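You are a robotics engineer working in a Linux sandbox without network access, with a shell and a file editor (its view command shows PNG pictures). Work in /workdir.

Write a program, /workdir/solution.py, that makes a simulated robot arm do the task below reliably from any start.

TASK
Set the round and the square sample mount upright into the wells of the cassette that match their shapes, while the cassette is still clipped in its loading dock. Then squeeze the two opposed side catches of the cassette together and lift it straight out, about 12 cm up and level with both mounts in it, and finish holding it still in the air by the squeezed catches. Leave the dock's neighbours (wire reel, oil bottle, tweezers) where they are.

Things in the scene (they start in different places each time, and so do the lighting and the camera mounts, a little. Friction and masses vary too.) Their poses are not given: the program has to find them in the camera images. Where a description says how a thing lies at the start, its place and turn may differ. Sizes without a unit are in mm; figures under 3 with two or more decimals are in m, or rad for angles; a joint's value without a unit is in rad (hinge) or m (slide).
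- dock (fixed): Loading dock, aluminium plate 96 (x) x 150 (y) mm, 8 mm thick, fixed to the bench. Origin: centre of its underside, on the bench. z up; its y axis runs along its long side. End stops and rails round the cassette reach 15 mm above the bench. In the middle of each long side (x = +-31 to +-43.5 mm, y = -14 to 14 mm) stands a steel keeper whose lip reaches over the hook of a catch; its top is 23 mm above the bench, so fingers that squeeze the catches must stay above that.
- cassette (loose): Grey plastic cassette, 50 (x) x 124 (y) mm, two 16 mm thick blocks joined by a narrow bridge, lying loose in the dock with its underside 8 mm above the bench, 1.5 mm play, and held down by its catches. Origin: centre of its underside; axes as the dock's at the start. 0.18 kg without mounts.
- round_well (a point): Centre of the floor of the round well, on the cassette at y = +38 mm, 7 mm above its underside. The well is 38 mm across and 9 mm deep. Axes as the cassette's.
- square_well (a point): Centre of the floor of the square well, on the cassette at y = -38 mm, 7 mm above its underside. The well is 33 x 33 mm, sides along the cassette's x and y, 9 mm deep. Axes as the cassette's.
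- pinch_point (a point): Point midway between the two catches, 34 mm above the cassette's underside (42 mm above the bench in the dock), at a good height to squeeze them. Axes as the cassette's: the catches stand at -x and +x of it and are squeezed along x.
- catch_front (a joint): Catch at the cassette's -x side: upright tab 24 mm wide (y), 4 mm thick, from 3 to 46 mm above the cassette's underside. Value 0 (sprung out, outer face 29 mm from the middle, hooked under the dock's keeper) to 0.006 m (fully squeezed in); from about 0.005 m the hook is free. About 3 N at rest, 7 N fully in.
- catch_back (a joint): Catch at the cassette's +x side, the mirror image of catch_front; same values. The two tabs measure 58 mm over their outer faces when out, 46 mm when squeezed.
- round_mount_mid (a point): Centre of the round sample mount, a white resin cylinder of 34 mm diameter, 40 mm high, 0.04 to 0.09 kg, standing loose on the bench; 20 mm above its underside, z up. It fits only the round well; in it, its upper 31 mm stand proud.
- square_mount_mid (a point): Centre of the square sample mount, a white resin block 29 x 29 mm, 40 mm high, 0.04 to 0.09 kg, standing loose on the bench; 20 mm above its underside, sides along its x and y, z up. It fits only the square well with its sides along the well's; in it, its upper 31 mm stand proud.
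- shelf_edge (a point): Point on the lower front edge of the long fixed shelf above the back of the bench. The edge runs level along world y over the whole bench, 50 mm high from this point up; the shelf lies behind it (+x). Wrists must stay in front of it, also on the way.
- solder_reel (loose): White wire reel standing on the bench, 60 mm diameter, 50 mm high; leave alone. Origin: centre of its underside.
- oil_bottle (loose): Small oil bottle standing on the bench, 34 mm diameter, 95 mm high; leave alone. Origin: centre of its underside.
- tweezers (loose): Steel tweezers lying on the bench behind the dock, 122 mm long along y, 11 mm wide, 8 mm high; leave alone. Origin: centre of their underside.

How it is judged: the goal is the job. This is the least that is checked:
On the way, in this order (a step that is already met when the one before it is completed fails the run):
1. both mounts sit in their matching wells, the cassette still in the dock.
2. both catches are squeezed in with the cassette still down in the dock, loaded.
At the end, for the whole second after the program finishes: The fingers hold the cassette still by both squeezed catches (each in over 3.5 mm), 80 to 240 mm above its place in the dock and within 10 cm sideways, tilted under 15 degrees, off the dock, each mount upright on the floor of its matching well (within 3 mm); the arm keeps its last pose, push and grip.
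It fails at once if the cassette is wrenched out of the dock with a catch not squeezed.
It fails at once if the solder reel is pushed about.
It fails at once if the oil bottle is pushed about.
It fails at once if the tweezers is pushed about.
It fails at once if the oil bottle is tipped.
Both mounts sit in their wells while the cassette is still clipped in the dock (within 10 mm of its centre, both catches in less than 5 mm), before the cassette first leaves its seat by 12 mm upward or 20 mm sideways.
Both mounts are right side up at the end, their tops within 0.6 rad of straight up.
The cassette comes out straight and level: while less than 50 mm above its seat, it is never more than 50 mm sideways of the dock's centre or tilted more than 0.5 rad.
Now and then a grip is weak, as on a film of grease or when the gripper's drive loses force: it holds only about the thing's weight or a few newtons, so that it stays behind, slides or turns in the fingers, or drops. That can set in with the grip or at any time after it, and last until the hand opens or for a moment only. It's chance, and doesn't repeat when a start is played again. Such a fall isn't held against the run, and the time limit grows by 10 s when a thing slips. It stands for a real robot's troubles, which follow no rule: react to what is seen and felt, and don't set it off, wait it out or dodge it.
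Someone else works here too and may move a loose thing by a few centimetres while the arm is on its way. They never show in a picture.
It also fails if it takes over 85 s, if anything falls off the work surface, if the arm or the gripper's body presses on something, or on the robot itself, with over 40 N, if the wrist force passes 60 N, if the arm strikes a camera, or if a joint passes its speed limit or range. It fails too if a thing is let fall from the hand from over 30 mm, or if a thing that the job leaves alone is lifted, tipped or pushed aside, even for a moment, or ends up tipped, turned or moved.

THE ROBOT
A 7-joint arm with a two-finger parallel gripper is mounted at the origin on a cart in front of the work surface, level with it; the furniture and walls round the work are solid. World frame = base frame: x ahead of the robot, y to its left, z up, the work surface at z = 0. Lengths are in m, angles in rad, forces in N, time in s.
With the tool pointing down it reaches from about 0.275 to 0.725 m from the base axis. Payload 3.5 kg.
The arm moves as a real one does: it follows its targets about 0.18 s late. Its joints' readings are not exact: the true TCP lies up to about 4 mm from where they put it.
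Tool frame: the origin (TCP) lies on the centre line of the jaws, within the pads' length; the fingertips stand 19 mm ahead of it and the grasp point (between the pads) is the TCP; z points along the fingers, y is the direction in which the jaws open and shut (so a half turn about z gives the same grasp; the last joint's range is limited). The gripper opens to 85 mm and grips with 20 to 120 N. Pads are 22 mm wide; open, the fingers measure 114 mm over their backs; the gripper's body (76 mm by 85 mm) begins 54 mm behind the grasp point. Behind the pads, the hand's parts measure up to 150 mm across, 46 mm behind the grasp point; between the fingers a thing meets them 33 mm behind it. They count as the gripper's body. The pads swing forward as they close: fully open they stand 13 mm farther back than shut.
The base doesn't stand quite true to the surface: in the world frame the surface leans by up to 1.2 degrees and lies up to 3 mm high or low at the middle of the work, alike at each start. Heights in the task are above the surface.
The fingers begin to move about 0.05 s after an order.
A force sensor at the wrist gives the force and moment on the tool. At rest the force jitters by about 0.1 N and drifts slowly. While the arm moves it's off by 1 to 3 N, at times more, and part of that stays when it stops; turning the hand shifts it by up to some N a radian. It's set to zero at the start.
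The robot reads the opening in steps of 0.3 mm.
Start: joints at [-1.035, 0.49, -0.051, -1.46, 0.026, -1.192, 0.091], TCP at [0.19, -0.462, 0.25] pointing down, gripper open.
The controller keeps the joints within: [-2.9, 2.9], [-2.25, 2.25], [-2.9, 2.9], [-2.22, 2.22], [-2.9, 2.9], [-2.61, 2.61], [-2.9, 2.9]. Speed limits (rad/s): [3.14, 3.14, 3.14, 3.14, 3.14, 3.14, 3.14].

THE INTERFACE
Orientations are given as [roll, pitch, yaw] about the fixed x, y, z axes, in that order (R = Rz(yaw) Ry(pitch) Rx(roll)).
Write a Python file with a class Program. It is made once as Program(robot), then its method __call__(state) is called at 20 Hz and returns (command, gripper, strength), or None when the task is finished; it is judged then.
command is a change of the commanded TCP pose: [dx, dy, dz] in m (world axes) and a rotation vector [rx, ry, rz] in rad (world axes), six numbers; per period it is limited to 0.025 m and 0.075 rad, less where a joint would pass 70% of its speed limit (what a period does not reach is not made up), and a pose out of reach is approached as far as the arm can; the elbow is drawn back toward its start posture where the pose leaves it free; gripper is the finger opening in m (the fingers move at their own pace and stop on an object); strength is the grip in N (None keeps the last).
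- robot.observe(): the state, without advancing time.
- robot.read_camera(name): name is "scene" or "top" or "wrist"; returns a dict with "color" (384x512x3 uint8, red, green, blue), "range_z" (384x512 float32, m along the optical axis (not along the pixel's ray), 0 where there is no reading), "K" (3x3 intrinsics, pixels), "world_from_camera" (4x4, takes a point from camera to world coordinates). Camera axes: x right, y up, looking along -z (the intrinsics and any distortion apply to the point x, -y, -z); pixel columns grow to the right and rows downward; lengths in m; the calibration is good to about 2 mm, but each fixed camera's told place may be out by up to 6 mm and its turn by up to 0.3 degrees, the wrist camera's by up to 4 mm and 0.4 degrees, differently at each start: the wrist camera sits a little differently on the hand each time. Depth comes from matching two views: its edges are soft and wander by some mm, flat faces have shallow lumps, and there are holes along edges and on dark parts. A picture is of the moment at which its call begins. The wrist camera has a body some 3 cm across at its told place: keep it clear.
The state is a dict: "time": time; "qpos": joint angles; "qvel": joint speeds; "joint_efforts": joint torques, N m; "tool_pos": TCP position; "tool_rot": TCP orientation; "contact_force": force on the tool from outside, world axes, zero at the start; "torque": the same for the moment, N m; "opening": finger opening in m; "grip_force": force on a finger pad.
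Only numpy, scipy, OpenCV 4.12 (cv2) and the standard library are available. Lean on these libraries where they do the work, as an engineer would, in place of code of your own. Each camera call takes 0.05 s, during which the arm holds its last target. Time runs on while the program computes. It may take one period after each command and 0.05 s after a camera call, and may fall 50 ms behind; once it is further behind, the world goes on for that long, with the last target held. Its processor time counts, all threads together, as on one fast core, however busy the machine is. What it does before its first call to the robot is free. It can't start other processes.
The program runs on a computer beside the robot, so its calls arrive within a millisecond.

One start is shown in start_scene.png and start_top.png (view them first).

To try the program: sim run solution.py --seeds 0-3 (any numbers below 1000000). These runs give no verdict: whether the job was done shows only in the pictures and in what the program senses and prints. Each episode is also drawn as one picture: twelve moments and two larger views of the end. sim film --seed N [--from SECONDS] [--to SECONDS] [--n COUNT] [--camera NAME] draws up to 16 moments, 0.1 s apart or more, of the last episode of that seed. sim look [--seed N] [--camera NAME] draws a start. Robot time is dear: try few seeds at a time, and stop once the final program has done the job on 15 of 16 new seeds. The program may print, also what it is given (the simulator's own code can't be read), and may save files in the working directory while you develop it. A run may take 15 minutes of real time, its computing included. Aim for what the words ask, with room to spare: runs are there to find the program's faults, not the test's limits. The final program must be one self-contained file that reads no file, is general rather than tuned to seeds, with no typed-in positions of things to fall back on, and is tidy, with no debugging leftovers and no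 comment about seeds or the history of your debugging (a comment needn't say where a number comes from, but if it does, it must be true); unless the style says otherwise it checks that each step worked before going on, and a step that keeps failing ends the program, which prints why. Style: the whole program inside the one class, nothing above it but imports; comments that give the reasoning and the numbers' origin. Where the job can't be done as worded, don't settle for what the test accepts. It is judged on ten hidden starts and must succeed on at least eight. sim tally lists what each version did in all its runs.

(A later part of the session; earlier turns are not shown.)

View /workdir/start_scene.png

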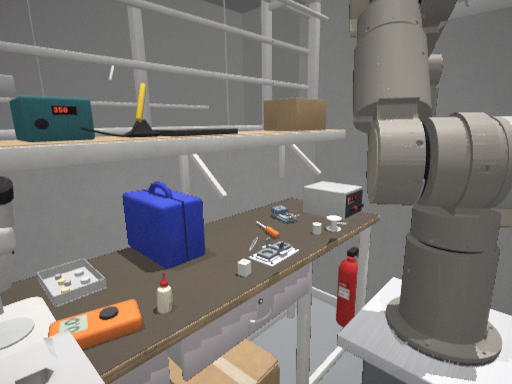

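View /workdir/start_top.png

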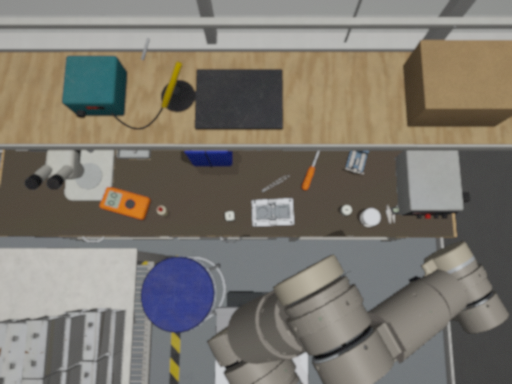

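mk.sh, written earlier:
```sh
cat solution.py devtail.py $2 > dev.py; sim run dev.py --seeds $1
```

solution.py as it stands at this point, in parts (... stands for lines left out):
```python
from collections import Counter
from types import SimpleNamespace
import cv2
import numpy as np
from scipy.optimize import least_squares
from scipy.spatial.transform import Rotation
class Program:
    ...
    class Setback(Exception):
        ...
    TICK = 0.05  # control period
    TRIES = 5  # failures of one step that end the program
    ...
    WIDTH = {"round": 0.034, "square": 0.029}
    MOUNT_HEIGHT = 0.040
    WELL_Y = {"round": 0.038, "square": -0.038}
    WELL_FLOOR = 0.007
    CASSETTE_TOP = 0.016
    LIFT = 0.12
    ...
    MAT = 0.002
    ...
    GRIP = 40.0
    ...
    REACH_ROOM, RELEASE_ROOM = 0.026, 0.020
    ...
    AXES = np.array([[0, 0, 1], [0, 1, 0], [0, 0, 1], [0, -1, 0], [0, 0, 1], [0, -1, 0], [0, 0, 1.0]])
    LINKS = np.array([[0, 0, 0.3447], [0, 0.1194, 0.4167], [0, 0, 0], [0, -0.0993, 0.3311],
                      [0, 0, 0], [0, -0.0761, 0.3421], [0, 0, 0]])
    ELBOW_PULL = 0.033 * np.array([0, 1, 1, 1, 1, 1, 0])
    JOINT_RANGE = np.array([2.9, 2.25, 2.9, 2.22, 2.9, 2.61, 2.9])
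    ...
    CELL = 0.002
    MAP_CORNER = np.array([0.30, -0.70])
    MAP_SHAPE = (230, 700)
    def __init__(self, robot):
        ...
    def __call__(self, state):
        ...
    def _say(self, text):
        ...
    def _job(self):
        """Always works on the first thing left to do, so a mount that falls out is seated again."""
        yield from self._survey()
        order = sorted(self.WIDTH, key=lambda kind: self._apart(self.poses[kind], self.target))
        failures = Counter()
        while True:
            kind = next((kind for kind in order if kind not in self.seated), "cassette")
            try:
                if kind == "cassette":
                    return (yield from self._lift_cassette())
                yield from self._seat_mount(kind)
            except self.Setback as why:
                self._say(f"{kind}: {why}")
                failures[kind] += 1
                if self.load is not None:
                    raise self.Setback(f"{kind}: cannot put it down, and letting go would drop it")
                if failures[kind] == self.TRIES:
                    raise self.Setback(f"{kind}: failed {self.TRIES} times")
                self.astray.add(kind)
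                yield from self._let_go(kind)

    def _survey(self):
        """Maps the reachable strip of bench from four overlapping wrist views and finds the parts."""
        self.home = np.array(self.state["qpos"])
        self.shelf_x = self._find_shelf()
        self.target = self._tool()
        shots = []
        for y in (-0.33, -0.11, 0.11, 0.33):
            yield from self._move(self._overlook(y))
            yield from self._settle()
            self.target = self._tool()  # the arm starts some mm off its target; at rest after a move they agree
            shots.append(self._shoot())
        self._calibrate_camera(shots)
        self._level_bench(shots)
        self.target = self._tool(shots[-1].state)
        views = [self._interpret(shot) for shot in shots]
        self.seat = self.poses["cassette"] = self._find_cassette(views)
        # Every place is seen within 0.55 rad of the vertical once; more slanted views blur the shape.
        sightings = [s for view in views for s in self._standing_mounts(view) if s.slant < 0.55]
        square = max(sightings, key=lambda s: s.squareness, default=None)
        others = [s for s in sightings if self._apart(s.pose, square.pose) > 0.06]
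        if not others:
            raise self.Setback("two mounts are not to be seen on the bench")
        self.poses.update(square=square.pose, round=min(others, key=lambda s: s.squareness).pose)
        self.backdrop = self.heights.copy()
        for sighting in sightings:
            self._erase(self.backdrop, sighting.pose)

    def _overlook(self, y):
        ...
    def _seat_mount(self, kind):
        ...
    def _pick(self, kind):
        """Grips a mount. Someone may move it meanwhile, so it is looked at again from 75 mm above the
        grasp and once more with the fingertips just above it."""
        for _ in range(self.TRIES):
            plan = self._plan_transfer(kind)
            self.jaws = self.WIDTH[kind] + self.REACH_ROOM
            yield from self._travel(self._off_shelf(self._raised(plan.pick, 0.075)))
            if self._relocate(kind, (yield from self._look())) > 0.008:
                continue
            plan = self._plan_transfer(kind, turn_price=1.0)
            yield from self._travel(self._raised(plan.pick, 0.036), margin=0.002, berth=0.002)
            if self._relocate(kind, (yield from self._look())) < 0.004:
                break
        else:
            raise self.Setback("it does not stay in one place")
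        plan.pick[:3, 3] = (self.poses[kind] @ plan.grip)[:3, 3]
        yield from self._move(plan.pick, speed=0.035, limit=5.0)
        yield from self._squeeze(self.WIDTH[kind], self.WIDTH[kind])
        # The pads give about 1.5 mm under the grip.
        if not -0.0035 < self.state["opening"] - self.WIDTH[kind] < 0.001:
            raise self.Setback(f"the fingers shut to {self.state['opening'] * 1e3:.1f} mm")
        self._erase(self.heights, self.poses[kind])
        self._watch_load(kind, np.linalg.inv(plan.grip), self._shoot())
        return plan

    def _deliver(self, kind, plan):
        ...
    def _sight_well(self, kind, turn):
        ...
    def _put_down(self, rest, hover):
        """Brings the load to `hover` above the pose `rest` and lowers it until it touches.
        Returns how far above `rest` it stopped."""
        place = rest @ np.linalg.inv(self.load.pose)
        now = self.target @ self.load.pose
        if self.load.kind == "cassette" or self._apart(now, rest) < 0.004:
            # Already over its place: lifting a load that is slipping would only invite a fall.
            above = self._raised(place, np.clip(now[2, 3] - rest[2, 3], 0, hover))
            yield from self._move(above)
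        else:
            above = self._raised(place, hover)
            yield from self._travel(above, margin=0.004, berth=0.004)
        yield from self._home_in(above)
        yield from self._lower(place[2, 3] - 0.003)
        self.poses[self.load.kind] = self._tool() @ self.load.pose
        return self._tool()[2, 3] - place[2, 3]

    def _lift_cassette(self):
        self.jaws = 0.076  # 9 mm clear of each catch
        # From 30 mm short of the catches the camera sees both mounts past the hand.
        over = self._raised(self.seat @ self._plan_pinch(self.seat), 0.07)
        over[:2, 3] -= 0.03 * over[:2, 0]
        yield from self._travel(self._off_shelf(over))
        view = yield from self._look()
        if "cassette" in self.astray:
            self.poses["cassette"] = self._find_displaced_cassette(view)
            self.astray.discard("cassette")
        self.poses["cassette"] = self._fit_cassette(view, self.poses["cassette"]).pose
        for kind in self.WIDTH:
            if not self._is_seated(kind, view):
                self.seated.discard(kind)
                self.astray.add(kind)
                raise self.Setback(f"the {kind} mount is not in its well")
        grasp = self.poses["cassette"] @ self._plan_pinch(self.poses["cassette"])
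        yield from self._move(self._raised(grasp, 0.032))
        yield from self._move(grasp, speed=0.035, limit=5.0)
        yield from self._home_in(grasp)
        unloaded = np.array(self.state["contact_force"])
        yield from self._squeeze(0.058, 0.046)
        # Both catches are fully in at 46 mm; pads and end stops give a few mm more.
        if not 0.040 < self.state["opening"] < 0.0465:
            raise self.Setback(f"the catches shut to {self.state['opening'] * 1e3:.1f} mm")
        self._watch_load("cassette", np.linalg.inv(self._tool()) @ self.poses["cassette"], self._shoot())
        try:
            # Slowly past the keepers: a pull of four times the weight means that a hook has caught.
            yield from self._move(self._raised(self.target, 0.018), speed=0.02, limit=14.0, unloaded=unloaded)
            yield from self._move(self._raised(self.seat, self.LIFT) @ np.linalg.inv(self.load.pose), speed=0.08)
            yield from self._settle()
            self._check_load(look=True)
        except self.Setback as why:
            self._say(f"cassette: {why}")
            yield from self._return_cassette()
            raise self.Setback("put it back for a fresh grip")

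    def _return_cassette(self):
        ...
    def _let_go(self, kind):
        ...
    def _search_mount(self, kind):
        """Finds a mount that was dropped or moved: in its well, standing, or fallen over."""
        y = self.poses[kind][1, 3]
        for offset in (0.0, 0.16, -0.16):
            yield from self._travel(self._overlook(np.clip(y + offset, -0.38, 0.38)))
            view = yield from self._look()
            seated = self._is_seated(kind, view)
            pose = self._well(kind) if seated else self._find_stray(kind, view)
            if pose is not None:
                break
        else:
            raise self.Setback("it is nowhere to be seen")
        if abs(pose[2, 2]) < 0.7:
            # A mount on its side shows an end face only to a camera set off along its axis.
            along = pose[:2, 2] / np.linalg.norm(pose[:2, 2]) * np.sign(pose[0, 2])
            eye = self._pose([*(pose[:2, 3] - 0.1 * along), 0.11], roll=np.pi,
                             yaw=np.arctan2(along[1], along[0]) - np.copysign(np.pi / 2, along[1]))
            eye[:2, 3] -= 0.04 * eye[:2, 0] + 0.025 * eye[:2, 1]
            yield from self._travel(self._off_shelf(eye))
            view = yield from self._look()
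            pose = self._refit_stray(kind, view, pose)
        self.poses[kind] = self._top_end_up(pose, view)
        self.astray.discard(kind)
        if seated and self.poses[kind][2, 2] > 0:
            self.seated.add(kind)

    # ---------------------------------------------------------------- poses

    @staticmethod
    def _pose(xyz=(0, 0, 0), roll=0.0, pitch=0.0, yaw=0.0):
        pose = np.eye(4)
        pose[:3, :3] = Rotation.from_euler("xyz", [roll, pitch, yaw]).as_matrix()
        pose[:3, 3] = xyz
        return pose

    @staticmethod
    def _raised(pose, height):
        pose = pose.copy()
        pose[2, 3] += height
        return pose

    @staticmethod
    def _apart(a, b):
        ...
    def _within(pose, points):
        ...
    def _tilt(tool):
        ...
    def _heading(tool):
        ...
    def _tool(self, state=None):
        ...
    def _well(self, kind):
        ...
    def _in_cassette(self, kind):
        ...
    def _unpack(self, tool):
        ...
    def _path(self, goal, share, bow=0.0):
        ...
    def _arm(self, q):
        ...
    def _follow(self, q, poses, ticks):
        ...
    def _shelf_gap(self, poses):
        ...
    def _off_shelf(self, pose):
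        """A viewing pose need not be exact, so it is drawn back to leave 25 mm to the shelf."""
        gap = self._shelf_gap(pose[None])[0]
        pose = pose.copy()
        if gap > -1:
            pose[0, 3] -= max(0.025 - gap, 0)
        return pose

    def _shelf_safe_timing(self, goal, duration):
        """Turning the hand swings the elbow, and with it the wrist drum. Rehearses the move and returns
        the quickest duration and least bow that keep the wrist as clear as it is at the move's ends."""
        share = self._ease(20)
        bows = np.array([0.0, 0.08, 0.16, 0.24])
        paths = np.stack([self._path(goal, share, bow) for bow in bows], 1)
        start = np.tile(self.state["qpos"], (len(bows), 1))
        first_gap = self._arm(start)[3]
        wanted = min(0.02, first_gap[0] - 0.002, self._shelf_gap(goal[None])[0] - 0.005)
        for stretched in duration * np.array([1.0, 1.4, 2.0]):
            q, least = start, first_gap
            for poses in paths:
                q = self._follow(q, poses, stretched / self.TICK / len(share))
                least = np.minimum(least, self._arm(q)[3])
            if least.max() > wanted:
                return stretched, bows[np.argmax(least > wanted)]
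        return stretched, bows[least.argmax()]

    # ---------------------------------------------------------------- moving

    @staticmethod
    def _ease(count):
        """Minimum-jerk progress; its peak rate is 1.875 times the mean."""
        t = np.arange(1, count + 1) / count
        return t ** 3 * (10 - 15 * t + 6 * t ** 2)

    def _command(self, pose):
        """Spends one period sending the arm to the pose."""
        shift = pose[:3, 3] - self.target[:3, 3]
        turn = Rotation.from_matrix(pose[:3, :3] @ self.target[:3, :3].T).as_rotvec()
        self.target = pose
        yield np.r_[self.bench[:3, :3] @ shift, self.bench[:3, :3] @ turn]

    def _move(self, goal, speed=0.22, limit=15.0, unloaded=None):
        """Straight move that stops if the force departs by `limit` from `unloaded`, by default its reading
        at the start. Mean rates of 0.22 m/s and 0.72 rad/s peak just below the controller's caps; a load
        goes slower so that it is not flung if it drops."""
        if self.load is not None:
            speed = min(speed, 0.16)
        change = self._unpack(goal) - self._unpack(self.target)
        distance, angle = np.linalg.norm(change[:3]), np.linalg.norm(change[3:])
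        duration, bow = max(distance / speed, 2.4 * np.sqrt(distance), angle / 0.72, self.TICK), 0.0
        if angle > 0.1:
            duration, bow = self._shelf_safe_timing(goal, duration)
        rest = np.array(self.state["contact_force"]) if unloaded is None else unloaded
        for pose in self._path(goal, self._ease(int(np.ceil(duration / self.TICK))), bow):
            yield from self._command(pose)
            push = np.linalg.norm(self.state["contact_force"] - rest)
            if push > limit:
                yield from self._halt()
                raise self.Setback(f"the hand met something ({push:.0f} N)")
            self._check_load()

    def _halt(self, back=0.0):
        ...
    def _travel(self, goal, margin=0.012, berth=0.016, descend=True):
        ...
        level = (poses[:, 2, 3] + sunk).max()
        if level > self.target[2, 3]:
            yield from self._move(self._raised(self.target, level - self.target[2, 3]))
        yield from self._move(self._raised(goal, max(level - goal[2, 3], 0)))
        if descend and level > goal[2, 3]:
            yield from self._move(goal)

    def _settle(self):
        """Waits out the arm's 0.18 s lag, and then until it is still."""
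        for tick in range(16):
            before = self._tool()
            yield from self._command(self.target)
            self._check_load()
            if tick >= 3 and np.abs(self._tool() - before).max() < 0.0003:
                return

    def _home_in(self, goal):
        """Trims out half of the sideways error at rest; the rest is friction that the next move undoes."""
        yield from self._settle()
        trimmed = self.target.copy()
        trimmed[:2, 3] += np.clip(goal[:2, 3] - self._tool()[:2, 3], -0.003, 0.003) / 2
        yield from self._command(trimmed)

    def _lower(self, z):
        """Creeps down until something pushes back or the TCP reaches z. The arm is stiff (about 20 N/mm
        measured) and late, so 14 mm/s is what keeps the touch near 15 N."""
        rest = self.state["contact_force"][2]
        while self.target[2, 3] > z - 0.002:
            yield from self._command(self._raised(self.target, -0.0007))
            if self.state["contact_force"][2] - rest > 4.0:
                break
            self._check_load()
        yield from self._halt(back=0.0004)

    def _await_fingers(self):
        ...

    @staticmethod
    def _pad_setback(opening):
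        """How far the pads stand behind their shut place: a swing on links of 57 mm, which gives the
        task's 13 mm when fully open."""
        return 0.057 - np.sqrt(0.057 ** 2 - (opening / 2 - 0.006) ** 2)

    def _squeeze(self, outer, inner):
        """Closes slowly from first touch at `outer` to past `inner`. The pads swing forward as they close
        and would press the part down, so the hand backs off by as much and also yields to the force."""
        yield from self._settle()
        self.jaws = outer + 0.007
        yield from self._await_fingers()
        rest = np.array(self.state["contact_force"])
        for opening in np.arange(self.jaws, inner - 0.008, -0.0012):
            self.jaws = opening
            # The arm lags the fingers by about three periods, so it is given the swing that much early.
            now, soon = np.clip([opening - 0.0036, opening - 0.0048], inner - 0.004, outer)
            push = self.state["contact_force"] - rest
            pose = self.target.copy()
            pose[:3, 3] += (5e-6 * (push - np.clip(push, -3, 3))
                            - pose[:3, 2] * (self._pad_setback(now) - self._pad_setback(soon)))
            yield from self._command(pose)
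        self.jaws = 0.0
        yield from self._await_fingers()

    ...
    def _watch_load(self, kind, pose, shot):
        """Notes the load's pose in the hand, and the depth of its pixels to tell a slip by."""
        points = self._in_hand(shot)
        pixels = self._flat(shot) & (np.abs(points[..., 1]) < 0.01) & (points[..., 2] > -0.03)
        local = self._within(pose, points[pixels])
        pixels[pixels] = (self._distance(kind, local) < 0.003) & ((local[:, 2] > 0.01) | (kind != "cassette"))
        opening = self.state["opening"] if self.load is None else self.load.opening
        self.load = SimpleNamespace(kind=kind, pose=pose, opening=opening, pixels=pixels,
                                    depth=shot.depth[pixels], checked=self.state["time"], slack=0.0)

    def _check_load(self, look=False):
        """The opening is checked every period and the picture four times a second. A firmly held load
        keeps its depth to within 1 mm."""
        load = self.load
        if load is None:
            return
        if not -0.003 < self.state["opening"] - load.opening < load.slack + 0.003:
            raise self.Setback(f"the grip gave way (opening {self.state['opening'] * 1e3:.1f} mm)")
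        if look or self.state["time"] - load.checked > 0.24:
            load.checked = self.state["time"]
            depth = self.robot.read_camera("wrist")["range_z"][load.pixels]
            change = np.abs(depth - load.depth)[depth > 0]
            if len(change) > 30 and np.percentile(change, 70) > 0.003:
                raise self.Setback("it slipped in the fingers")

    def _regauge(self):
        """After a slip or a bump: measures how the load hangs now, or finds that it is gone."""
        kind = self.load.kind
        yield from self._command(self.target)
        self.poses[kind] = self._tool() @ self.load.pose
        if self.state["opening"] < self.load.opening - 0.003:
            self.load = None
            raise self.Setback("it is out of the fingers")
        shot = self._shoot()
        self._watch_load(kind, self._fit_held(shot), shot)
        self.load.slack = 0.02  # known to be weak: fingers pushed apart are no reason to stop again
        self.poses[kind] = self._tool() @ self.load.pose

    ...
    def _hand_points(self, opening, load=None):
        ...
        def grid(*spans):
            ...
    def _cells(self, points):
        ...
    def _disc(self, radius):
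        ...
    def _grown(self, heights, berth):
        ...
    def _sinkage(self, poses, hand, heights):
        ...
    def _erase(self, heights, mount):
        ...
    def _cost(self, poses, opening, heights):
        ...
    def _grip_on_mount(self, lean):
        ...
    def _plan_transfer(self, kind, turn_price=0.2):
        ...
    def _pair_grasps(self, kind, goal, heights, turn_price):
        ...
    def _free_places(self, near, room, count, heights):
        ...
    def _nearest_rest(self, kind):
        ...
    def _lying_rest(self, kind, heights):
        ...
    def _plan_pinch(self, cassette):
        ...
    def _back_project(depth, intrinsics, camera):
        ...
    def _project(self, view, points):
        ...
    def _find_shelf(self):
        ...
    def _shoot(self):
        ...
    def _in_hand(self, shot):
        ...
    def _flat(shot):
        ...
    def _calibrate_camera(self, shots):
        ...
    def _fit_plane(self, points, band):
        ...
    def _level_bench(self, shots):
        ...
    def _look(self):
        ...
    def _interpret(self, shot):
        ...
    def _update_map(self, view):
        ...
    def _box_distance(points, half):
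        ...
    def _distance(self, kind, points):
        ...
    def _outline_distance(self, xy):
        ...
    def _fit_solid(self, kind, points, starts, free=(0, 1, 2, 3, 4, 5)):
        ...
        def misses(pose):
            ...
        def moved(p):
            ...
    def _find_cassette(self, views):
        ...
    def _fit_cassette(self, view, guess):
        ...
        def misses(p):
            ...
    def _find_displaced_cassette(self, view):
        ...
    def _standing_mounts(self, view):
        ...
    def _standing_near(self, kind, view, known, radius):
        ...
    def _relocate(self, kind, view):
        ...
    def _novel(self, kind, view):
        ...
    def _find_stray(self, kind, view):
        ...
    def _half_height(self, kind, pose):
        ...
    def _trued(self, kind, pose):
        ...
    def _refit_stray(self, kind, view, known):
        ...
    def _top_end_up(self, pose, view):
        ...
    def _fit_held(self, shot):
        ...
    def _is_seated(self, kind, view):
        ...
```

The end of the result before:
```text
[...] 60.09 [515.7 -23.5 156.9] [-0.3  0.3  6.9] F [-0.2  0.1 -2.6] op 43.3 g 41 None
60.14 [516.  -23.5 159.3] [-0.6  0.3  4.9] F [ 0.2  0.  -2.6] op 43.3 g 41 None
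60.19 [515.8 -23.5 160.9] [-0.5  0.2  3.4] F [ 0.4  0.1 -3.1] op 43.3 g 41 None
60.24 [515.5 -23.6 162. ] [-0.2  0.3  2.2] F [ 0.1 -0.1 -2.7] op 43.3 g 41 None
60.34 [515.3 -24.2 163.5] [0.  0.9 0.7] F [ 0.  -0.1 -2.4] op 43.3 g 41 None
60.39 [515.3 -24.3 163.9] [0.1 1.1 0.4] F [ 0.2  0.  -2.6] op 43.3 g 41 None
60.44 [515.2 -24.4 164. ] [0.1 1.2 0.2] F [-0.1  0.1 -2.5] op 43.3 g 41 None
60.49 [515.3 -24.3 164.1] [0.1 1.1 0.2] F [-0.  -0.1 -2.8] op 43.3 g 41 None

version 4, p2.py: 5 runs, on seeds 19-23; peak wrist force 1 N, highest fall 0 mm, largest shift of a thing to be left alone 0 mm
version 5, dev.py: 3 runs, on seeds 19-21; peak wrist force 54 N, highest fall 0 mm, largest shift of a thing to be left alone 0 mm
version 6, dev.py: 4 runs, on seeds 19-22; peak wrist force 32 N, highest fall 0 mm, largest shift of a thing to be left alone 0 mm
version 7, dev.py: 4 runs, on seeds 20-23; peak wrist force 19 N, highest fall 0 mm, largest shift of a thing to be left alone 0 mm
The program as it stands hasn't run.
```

```bash
cd /workdir; cat > ed.py <<'E'
class Ed:
    def __init__(s,f='solution.py'): s.f=f; s.s=open(f).read()
    def rep(s,a,b):
        assert s.s.count(a)==1,(a,s.s.count(a)); s.s=s.s.replace(a,b)
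    def cut(s,a,b,new=''):
        i=s.s.index(a);j=s.s.index(b,i);s.s=s.s[:i]+new+s.s[j:]
    def save(s): open(s.f,'w').write(s.s)
E
python3 - <<'E'
from ed import Ed
e=Ed()
e.rep('yield from self._squeeze(self.WIDTH[kind], self.WIDTH[kind])','yield from self._grasp(self.WIDTH[kind], self.WIDTH[kind])')
e.rep('yield from self._squeeze(0.058, 0.046)','yield from self._grasp(0.058, 0.046)')
e.rep('''    def _squeeze(self, outer, inner):''','''    def _grasp(self, outer, inner):
        """Closes on a part, and opens and closes again if the pads do not feel at least half the grip."""
        start = self.target
        for _ in range(self.TRIES):
            yield from self._squeeze(outer, inner)
            if self.state["opening"] < inner / 2:
                raise self.Setback("there is nothing between the fingers")
            if self.state["grip_force"] > self.GRIP / 2:
                return
            self._say(f"the grip is only {self.state['grip_force']:.0f} N: gripping afresh")
            self.jaws = outer + 0.018
            yield from self._await_fingers()
            yield from self._move(start, speed=0.035, limit=5.0)
        raise self.Setback("the grip stays weak")

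    def _squeeze(self, outer, inner):''')
e.cut('        opening = self.state["opening"] if self.load is None','    def _check_load','''        opening, weak = (self.state["opening"], False) if self.load is None else (self.load.opening, self.load.weak)
        self.load = SimpleNamespace(kind=kind, pose=pose, opening=opening, weak=weak, pixels=pixels,
                                    depth=shot.depth[pixels], checked=self.state["time"])

''')
e.rep('''"""The opening is checked every period and the picture four times a second. A firmly held load
        keeps its depth to within 1 mm."""''','''"""Opening and grip force are checked every period, and the picture four times a second, as grease
        leaves the force as it is. A firmly held load keeps its depth to within 1 mm."""''')
e.cut('        if not -0.003 < self.state["opening"] - load.opening','        if look or','''        if self.state["opening"] < load.opening - 0.003:
            raise self.Setback("the fingers are closing on nothing")
        if self.state["grip_force"] < self.GRIP / 2 and not load.weak:
            load.weak = True  # once known, this must not interrupt putting the load down
            raise self.Setback(f"the grip fell to {self.state['grip_force']:.0f} N")
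''')
e.rep('''        self.load.slack = 0.02  # known to be weak: fingers pushed apart are no reason to stop again
''','')
e.cut('''        y = self.poses[kind][1, 3]
        for offset''','        if abs(pose[2, 2]) < 0.7:','''        view = yield from self._look()  # mostly it is still right below the hand
        seated = self._is_seated(kind, view)
        pose = self._well(kind) if seated else self._standing_near(kind, view, self.poses[kind], 0.08)
        for y in np.clip(self.poses[kind][1, 3] + np.array([0.0, 0.16, -0.16]), -0.38, 0.38):
            if pose is None:
                yield from self._travel(self._overlook(y))
                view = yield from self._look()
                seated = self._is_seated(kind, view)
                pose = self._well(kind) if seated else self._find_stray(kind, view)
        if pose is None:
            raise self.Setback("it is nowhere to be seen")
''')
e.save()
E
cat > topple.py <<'E'

Dev = Program
class Program(Dev):
    """lays the first mount on its side, then lets the program recover; stops once it is seated"""
    CFG={73750:(0,1.57),23956:(0,-1.2),48579:(0,0.0),82527:(0,2.9),92331:(0,-1.9)}
    done=False
    def _seat_mount(s,kind):
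        if not s.done:
            s.done=True; s.k=kind
            yaw=s.CFG.get(s.n,(0,(s.n%628)/100))[1]
            og=s._grip_on_mount; lean=.5 if np.cos(yaw)>0 else .45
            s._grip_on_mount=lambda l: og(lean*np.sign(l)) if abs(abs(l)-.1)<.01 else s._pose([0,0,0],pitch=0)
            xy=s._free_places(s._pose([.47,s.poses[kind][1,3]*.8,0]),.06,1,s.heights*0+np.where(s.backdrop>0,1,0))[0]
            goal=s._pose([*xy,.027],pitch=.9,yaw=yaw)
            s._plan_transfer=lambda k,**kw:(lambda h:(s._erase(h,s.poses[k]),s._pair_grasps(k,goal,h,.5))[1])(s.heights.copy())
            plan=yield from s._pick(kind)
            del s._grip_on_mount,s._plan_transfer
            yield from s._put_down(goal@plan.turn,.004)
            s._say(f'INJECT topple at {xy} yaw {yaw}')
            raise (setattr(s,'load',None) or s.Setback('injected'))
        yield from super()._seat_mount(kind)
        raise s.Stop()
    class Stop(Exception): pass
E
time bash mk.sh 19,21,22,23 topple.py | grep -v -e '^ *File' -e '\^\^' -e 'yield from' -e 'Traceback'
```

```text
seed 19: ran (63.49 s, 1.04 s of it while the program computed)
  peaks (forces smoothed over 0.04 s; joint_speed as a share of its limit): {'wrist_N': 11.37, 'joint_speed': 0.7}
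  printed:
    id 73750
      9.8 s    round at [491.   270.92  19.  ] axis [0. 0. 1.] off 2.4
     16.6 s    put down short -2.2 off [0.37 0.59]
     16.6 s  INJECT topple at [0.47 0.22] yaw 1.57
     16.6 s  round: injected
     21.9 s    found at [513.31 239.56  15.81] axis [-0.    1.    0.01]
     25.3 s    plan round [ 0.51  0.24  0.03  0.01 -0.    1.57] gap [50.32] spot [ 0.   -1.    0.    0.46  0.25  0.02] cpu 0.48
     37.1 s    put down short -0.5 off [0.19 0.68]
     38.4 s  round: put it down on the bench for a fresh grip
     43.0 s    found at [460.29 252.43  15.78] axis [ 0.01 -1.   -0.  ]
     46.9 s    round at [459.5  254.22  15.94] axis [ 0.01 -1.   -0.  ] off 2.0
     46.9 s    plan round [0.46 0.23 0.02 0.88 0.01 1.58] gap [19.21] spot None cpu 0.24
     57.7 s    cassette [512.3   61.23   6.73] yaw -23.8 miss 0.32 floor -1.3
     57.7 s    held [ 4.77  0.   16.68] was [ 6.65 -0.   19.52] turned [-0.   0.6 -0. ] cpu 0.02
     60.8 s    put down short 0.1 off [-0.35  2.58]
     62.1 s  round: in its well
        try: r=super().__call__(st)
        return next(self.steps), self.jaws, self.GRIP
        raise s.Stop()
    program.Program.Stop
    
    min gap 19.3 at 55.1 shelf 0.6212 shift [ 0.65  2.16 -0.67] F 15 at 60.9 open 54.1 tcp z 104
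seed 21: ran (8.88 s, 0.48 s of it while the program computed)
  peaks (forces smoothed over 0.04 s; joint_speed as a share of its limit): {'wrist_N': 1.18, 'joint_speed': 0.37}
  printed:
    id 48579
        try: r=super().__call__(st)
        return next(self.steps), self.jaws, self.GRIP
    AttributeError: 'NoneType' object has no attribute 'pick'
    
    min gap 142.9 at 2.6 shelf 0.6221 shift [-1.6   0.26  0.01] F 2 at 4.5 open 85.0 tcp z 188
seed 22: ran (9.17 s, 0.37 s of it while the program computed)
  peaks (forces smoothed over 0.04 s; joint_speed as a share of its limit): {'wrist_N': 1.18, 'joint_speed': 0.37}
  printed:
    id 82527
        try: r=super().__call__(st)
        return next(self.steps), self.jaws, self.GRIP
    AttributeError: 'NoneType' object has no attribute 'pick'
    
    min gap 142.1 at 2.6 shelf 0.6171 shift [ 0.66 -0.52 -1.46] F 2 at 3.4 open 85.0 tcp z 186
seed 23: ran (42.26 s, 0.56 s of it while the program computed)
  peaks (forces smoothed over 0.04 s; joint_speed as a share of its limit): {'wrist_N': 11.82, 'joint_speed': 0.68}; upsets: ['round_mount was moved 27 mm at 1.3 s']
  printed:
    id 92331
      9.2 s    square at [541.77 318.7   20.59] axis [0. 0. 1.] off 1.5
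     17.8 s    put down short -3.6 off [ 0.33 -0.59]
     17.8 s  INJECT topple at [0.47 0.25] yaw -1.9
     17.8 s  square: injected
     23.6 s    found at [465.38 233.74  14.25] axis [-0.29 -0.96  0.  ]
     26.4 s    square at [464.99 235.23  14.51] axis [-0.29 -0.96  0.  ] off 1.5
     26.4 s    plan square [ 0.46  0.22  0.02  0.67 -0.2   1.27] gap [71.78] spot None cpu 0.12
     36.6 s    cassette [479.38 -73.13   7.51] yaw -19.7 miss 0.28 floor -0.3
     36.6 s    held [ 6.64  0.   18.79] was [ 6.65 -0.   18.61] turned [ 0.   -0.08  0.  ] cpu 0.03
     39.6 s    put down short 0.3 off [ 0.06 -0.26]
     40.9 s  square: in its well
        try: r=super().__call__(st)
        return next(self.steps), self.jaws, self.GRIP
        raise s.Stop()
    program.Program.Stop
    
    min gap 74.9 at 30.0 shelf 0.6186 shift [ 0.48 -0.2   2.89] F 14 at 17.8 open 49.1 tcp z 105
seed 19 drawn, picture: /workdir/pics/film_45_19.png
seed 21 drawn, picture: /workdir/pics/film_45_21.png
seed 22 drawn, picture: /workdir/pics/film_45_22.png
seed 23 drawn, picture: /workdir/pics/film_45_23.png
4 run

real	3m37.821s
user	0m0.059s
sys	0m0.023s
```

```bash
cd /workdir; python3 - <<'E'
from ed import Ed
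e=Ed()
e.rep('''            self.target = self._tool()  # the arm starts some mm off its target; at rest after a move they agree
''','')
e.rep('''        self.target = self._tool(shots[-1].state)
''','''        self.target = np.linalg.inv(self.bench) @ self.target
''')
e.rep("        yield from self._home_in(above)\n","        yield from self._settle()\n")
e.rep("        yield from self._home_in(grasp)\n","")
e.cut('    def _shelf_safe_timing','    # ---------------------------------------------------------------- moving','''    def _rehearse(self, goal, ticks):
        """Turning the hand swings the elbow, and with it the wrist drum. Plays the move through and returns
        the fewest periods and least bow that keep the wrist as clear as it is at the move's ends, and the
        joints under 2 rad/s (the controller starts to cut commands at 2.2)."""
        bows = np.array([0.0, 0.08, 0.16, 0.24])
        start = np.tile(self.state["qpos"], (len(bows), 1))
        for _ in range(2):  # the arm may still be on its way to the target
            start = self._follow(start, self.target[None], 0)
        first_gap = self._arm(start)[3]
        wanted = min(0.02, first_gap[0] - 0.002, self._shelf_gap(goal[None])[0] - 0.005)
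        for count in (ticks, int(1.4 * ticks), 2 * ticks):
            share = np.interp(np.linspace(0, count, 21)[1:], np.arange(1, count + 1), self._ease(count))
            q, gap, rate = start, first_gap, 0.0
            for poses in np.stack([self._path(goal, share, bow) for bow in bows], 1):
                before, q = q, self._follow(q, poses, count / len(share))
                gap = np.minimum(gap, self._arm(q)[3])
                rate = np.maximum(rate, np.abs(q - before).max(1) * len(share) / (count * self.TICK))
            good = (gap > wanted) & (rate < 2.0)
            if good.any():
                return count, bows[good.argmax()]
        return count, bows[gap.argmax()]

''')
e.cut('''    @staticmethod
    def _ease''','    def _command','''    def _ease(self, count):
        """Share of the way after each of `count` periods: smooth ramps with an even speed between."""
        from_end = np.minimum(np.arange(count), np.arange(count)[::-1]) + 0.5
        rate = np.sin(np.minimum(from_end / min(self.RAMP, count / 2), 1) * np.pi / 2) ** 2
        return np.cumsum(rate) / rate.sum()

''')
e.cut('    def _move(','        rest = np.array(self.state["contact_force"]) if','''    def _move(self, goal, speed=0.4, limit=15.0, unloaded=None):
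        """Straight move that stops if the force departs by `limit` from `unloaded`, by default its reading
        at the start. Top rates of 0.4 m/s and 1.3 rad/s stay under the controller's caps; a load goes
        slower so that it is not flung if it drops."""
        if self.load is not None:
            speed = min(speed, 0.28)
        change = self._unpack(goal) - self._unpack(self.target)
        distance, angle = np.linalg.norm(change[:3]), np.linalg.norm(change[3:])
        flat_out = max(distance / speed, angle / 1.3) / self.TICK
        # The ramps add their own length; a short move is all ramp, and takes as long as their slope asks.
        ticks = int(np.ceil(flat_out + self.RAMP if flat_out > self.RAMP else 2 * np.sqrt(flat_out * self.RAMP))) or 1
        ticks, bow = self._rehearse(goal, ticks) if angle > 0.1 else (ticks, 0.0)
''')
e.rep("self._ease(int(np.ceil(duration / self.TICK)))","self._ease(ticks)")
e.rep('''    TRIES = 5''','''    RAMP = 9  # periods to reach full speed, which keeps accelerations under 1.5 m/s2
    TRIES = 5''')
e.cut('    def _settle','    def _lower','''    def _await_arm(self):
        """Waits out the arm's 0.18 s lag, and then until it is still."""
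        for tick in range(16):
            before = self._tool()
            yield from self._command(self.target)
            self._check_load()
            if tick >= 2 and np.abs(self._tool() - before).max() < 0.0003:
                return

    def _settle(self):
        """Comes to rest in free space and corrects the reckoning of the controller's target. A large error
        (the sag at the start, a cut command) is made up at once. Of a small one only half is, as joint
        friction alone leaves up to about 1 mm."""
        wanted = self.target
        yield from self._await_arm()
        error = np.abs(self._tool() - wanted)
        if error[:3, 3].max() > 0.0025 or error[:3, :3].max() > 0.01:
            self.target = self._tool()
            yield from self._move(wanted)
            yield from self._await_arm()
        self.target = wanted.copy()
        self.target[:3, 3] += (self._tool() - wanted)[:3, 3] / 2
        yield from self._command(wanted)

''')
e.rep("plan.pick, speed=0.035","plan.pick, speed=0.06")
e.rep("self._move(grasp, speed=0.035","self._move(grasp, speed=0.06")
e.rep("self._move(start, speed=0.035","self._move(start, speed=0.06")
e.rep("speed=0.02, limit=14.0","speed=0.025, limit=14.0")
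e.rep("@ np.linalg.inv(self.load.pose), speed=0.08)","@ np.linalg.inv(self.load.pose), speed=0.12)")
e.save()
E
cat > drop.py <<'E'

Dev = Program
class Program(Dev):
    """opens the jaws once while carrying: (kind, trigger distance from dock / height)"""
    CFG={82049:('m',.14),23461:('m2',.10),1190:('c',.12),73328:('c',.075),12930:('m',.07),99736:('m2',.2)}
    t0=None
    def tamper(s,r):
        mode,v=s.CFG.get(s.n,('m',.1)); L=s.load
        if s.t0 is None and L is not None:
            T=s._tool()
            if (mode=='c' and L.kind=='cassette' and T[2,3]>v) or (mode!='c' and L.kind!='cassette' and len(s.seated)==(mode=='m2') and s._apart(T,s.seat)<v):
                s.t0=s.state['time']; s.op=L.opening; s._say(f'INJECT drop at {T[:3,3]*1e3}')
        if s.t0 is not None and s.state['time']<s.t0+.22: return r[0],(.06 if mode=='c' else s.op+.003),r[2]
        return r
E
time bash mk.sh 4-7 drop.py
```

```text
seed 4: ran (51.65 s, 0.9 s of it while the program computed)
  peaks (forces smoothed over 0.04 s; joint_speed as a share of its limit): {'wrist_N': 12.5, 'joint_speed': 0.45}
  printed:
    id 82049
     10.8 s    plan round [ 0.58  0.15  0.03  0.15 -0.13 -2.31] gap [31.78] spot None cpu 0.21
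     16.2 s  INJECT drop at [550.92  91.57  75.45]
     16.4 s  round: the grip fell to 0 N
     16.4 s    held [15.31  0.   47.93] was [ 2.63 -0.   14.07] turned [-0.    0.35  0.  ] cpu 0.03
     16.6 s  round: the fingers are closing on nothing
     16.7 s  round: it is out of the fingers
     18.0 s    found at [534.87  68.95  20.4 ] axis [ 0. -0.  1.]
     19.5 s    plan round [ 0.53  0.07  0.03  0.    0.   -1.68] gap [32.23] spot None cpu 0.26
     24.7 s    cassette [508.45 -42.41   8.72] yaw -12.4 miss 0.41 floor 0.8
     24.7 s    held [ 0.34  0.   13.26] was [ 0.  -0.  13.5] turned [0.   0.27 0.  ] cpu 0.02
     27.4 s    put down short 0.1 off [ 0.08 -0.4 ]
     28.6 s  round: in its well
     30.6 s    plan square [ 0.53 -0.22  0.03 -0.05 -0.09 -0.53] gap [28.46] spot None cpu 0.15
     37.6 s    cassette [507.79 -42.44   8.96] yaw -11.4 miss 0.47 floor 1.0
     37.6 s    held [-1.14  0.   13.51] was [-1.34 -0.   13.64] turned [ 0.   -0.14  0.  ] cpu 0.02
     40.9 s    put down short 0.1 off [ 0.4  -0.09]
     42.1 s  square: in its well
     43.5 s    cassette [508.84 -42.36   8.66] yaw -12.2 miss 0.39 floor 0.7
     50.3 s  done: holding the loaded cassette by its catches
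    min gap 31.5 at 20.0 shelf 0.6223 shift [-1.29  0.01 -3.88] F 14 at 27.4 open 43.3 tcp z 164
seed 5: ran (77.58 s, 1.23 s of it while the program computed)
  peaks (forces smoothed over 0.04 s; joint_speed as a share of its limit): {'wrist_N': 16.21, 'joint_speed': 0.48}
  printed:
    id 23461
      9.1 s    plan round [ 0.44  0.27  0.03 -0.   -0.    0.41] gap [123.49] spot None cpu 0.26
     15.9 s    cassette [502.75 -23.92   7.59] yaw -11.8 miss 0.51 floor -0.3
     15.9 s    held [-0.23  0.   13.64] was [ 0.  -0.  13.5] turned [ 0.   -0.14 -0.  ] cpu 0.03
     19.1 s    put down short -0.4 off [0.1  0.22]
     20.4 s  round: in its well
     22.2 s    square at [ 465.77 -313.2    19.24] axis [0. 0. 1.] off 1.8
     22.2 s    plan square [ 0.47 -0.31  0.03  0.   -0.    1.8 ] gap [47.57] spot None cpu 0.09
     27.8 s  INJECT drop at [ 485.57 -115.89   73.31]
     27.9 s  square: the grip fell to 0 N
     27.9 s    held [ 1.56  0.   46.49] was [ 0.  -0.  13.5] turned [ 0.   7.3 -0. ] cpu 0.03
     28.2 s  square: the fingers are closing on nothing
     28.2 s  square: it is out of the fingers
     33.5 s    found at [ 494.47 -152.25   14.  ] axis [ 0.68 -0.74  0.  ]
     36.1 s    plan square [ 0.49 -0.15  0.03  0.01 -0.01 -0.9 ] gap [48.28] spot [ 0.    1.    0.    0.49 -0.16  0.01] cpu 0.54
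     45.2 s    put down short 0.3 off [ 0.31 -0.11]
     46.7 s  square: put it down on the bench for a fresh grip
     50.8 s    found at [ 487.92 -161.41   14.11] axis [-0.07  1.    0.  ]
     53.5 s    plan square [ 0.49 -0.14  0.03 -0.71 -0.05 -1.52] gap [95.96] spot None cpu 0.14
     57.2 s  the grip is only 1 N: gripping afresh
     62.7 s    cassette [502.42 -23.55   6.75] yaw -10.6 miss 0.32 floor -1.0
     62.7 s    held [ 6.83  0.   19.51] was [ 6.65 -0.   18.61] turned [ 0.   -0.28 -0.  ] cpu 0.03
     66.0 s    put down short -0.5 off [0.06 0.39]
     67.4 s  square: in its well
     69.2 s    cassette [503.78 -24.32   7.71] yaw -11.4 miss 0.52 floor -0.2
     76.1 s  done: holding the loaded cassette by its catches
    min gap 22.2 at 35.8 shelf 0.6271 shift [-3.35 -0.97 -1.92] F 18 at 72.3 open 43.3 tcp z 163
seed 6: ran (13.55 s, 0.75 s of it while the program computed)
  peaks (forces smoothed over 0.04 s; joint_speed as a share of its limit): {'wrist_N': 1.5, 'joint_speed': 0.41}
  printed:
    id 1190
      7.3 s  square: no grasp keeps clear of the shelf and the neighbours
      8.3 s    found at [559.11 292.3   19.44] axis [0. 0. 1.]
      8.3 s  square: no grasp keeps clear of the shelf and the neighbours
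      8.8 s    found at [558.92 291.24  19.41] axis [0. 0. 1.]
     11.1 s  square: no grasp keeps clear of the shelf and the neighbours
     11.6 s    found at [559.79 291.81  19.87] axis [0. 0. 1.]
     11.6 s  square: no grasp keeps clear of the shelf and the neighbours
     12.1 s    found at [559.33 291.59  19.88] axis [0. 0. 1.]
     12.1 s  square: no grasp keeps clear of the shelf and the neighbours
     12.1 s  giving up: square: failed 5 times
    min gap 24.5 at 10.8 shelf 0.6215 shift [-0.48 -1.1   2.22] F 2 at 0.8 open 54.9 tcp z 108
seed 7: stopped at 44.37 s: the arm or the gripper's body pressed on something with over 40 N (arm wrist1 on bench_shelf_c1) (44.37 s, 1.1 s of it while the program computed)
  peaks (forces smoothed over 0.04 s; joint_speed as a share of its limit): {'wrist_N': 18.16, 'joint_speed': 0.55}
  printed:
    id 73328
     10.2 s    plan round [ 0.55  0.2   0.03  0.09 -0.04  1.14] gap [27.86] spot None cpu 0.25
     16.9 s    cassette [491.86  -7.86   8.24] yaw -14.0 miss 0.34 floor 0.3
     16.9 s    held [-1.72  0.   13.54] was [-1.34 -0.   13.64] turned [-0.   -0.59  0.  ] cpu 0.03
     20.0 s    put down short -0.1 off [0.12 0.25]
     21.3 s  round: in its well
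     23.7 s    plan square [ 0.55 -0.23  0.03  0.06 -0.19  0.29] gap [25.43] spot None cpu 0.12
     29.9 s    cassette [491.52  -7.     7.96] yaw -14.0 miss 0.36 floor 0.1
     29.9 s    held [-2.07  0.   14.09] was [-2.63 -0.   14.07] turned [ 0.    0.07 -0.  ] cpu 0.02
     32.7 s    put down short 0.0 off [0.19 0.2 ]
     34.2 s  square: in its well
     35.3 s    cassette [491.58  -7.8    8.31] yaw -14.3 miss 0.39 floor 0.5
     40.8 s  INJECT drop at [491.18  -7.89  77.43]
     40.9 s  cassette: the grip fell to 6 N
     41.0 s    held [ 0.43  0.   33.56] was [ 0.76  0.26 36.24] turned [-0.   -0.22  0.  ] cpu 0.07
     41.2 s  cassette: it slipped in the fingers
     41.3 s  cassette: it is out of the fingers
     43.0 s    cassette found [-5.1   0.19  5.76] [-0.29 13.75 -2.35]
     43.0 s    cassette [484.37  -6.56  14.17] yaw -14.5 miss 0.47 floor 0.5
seed 4 drawn, picture: /workdir/pics/film_49_4.png
seed 5 drawn, picture: /workdir/pics/film_49_5.png
seed 6 drawn, picture: /workdir/pics/film_49_6.png
seed 7 drawn, picture: /workdir/pics/film_49_7.png
4 run

real	3m50.008s
user	0m0.046s
sys	0m0.022s
```

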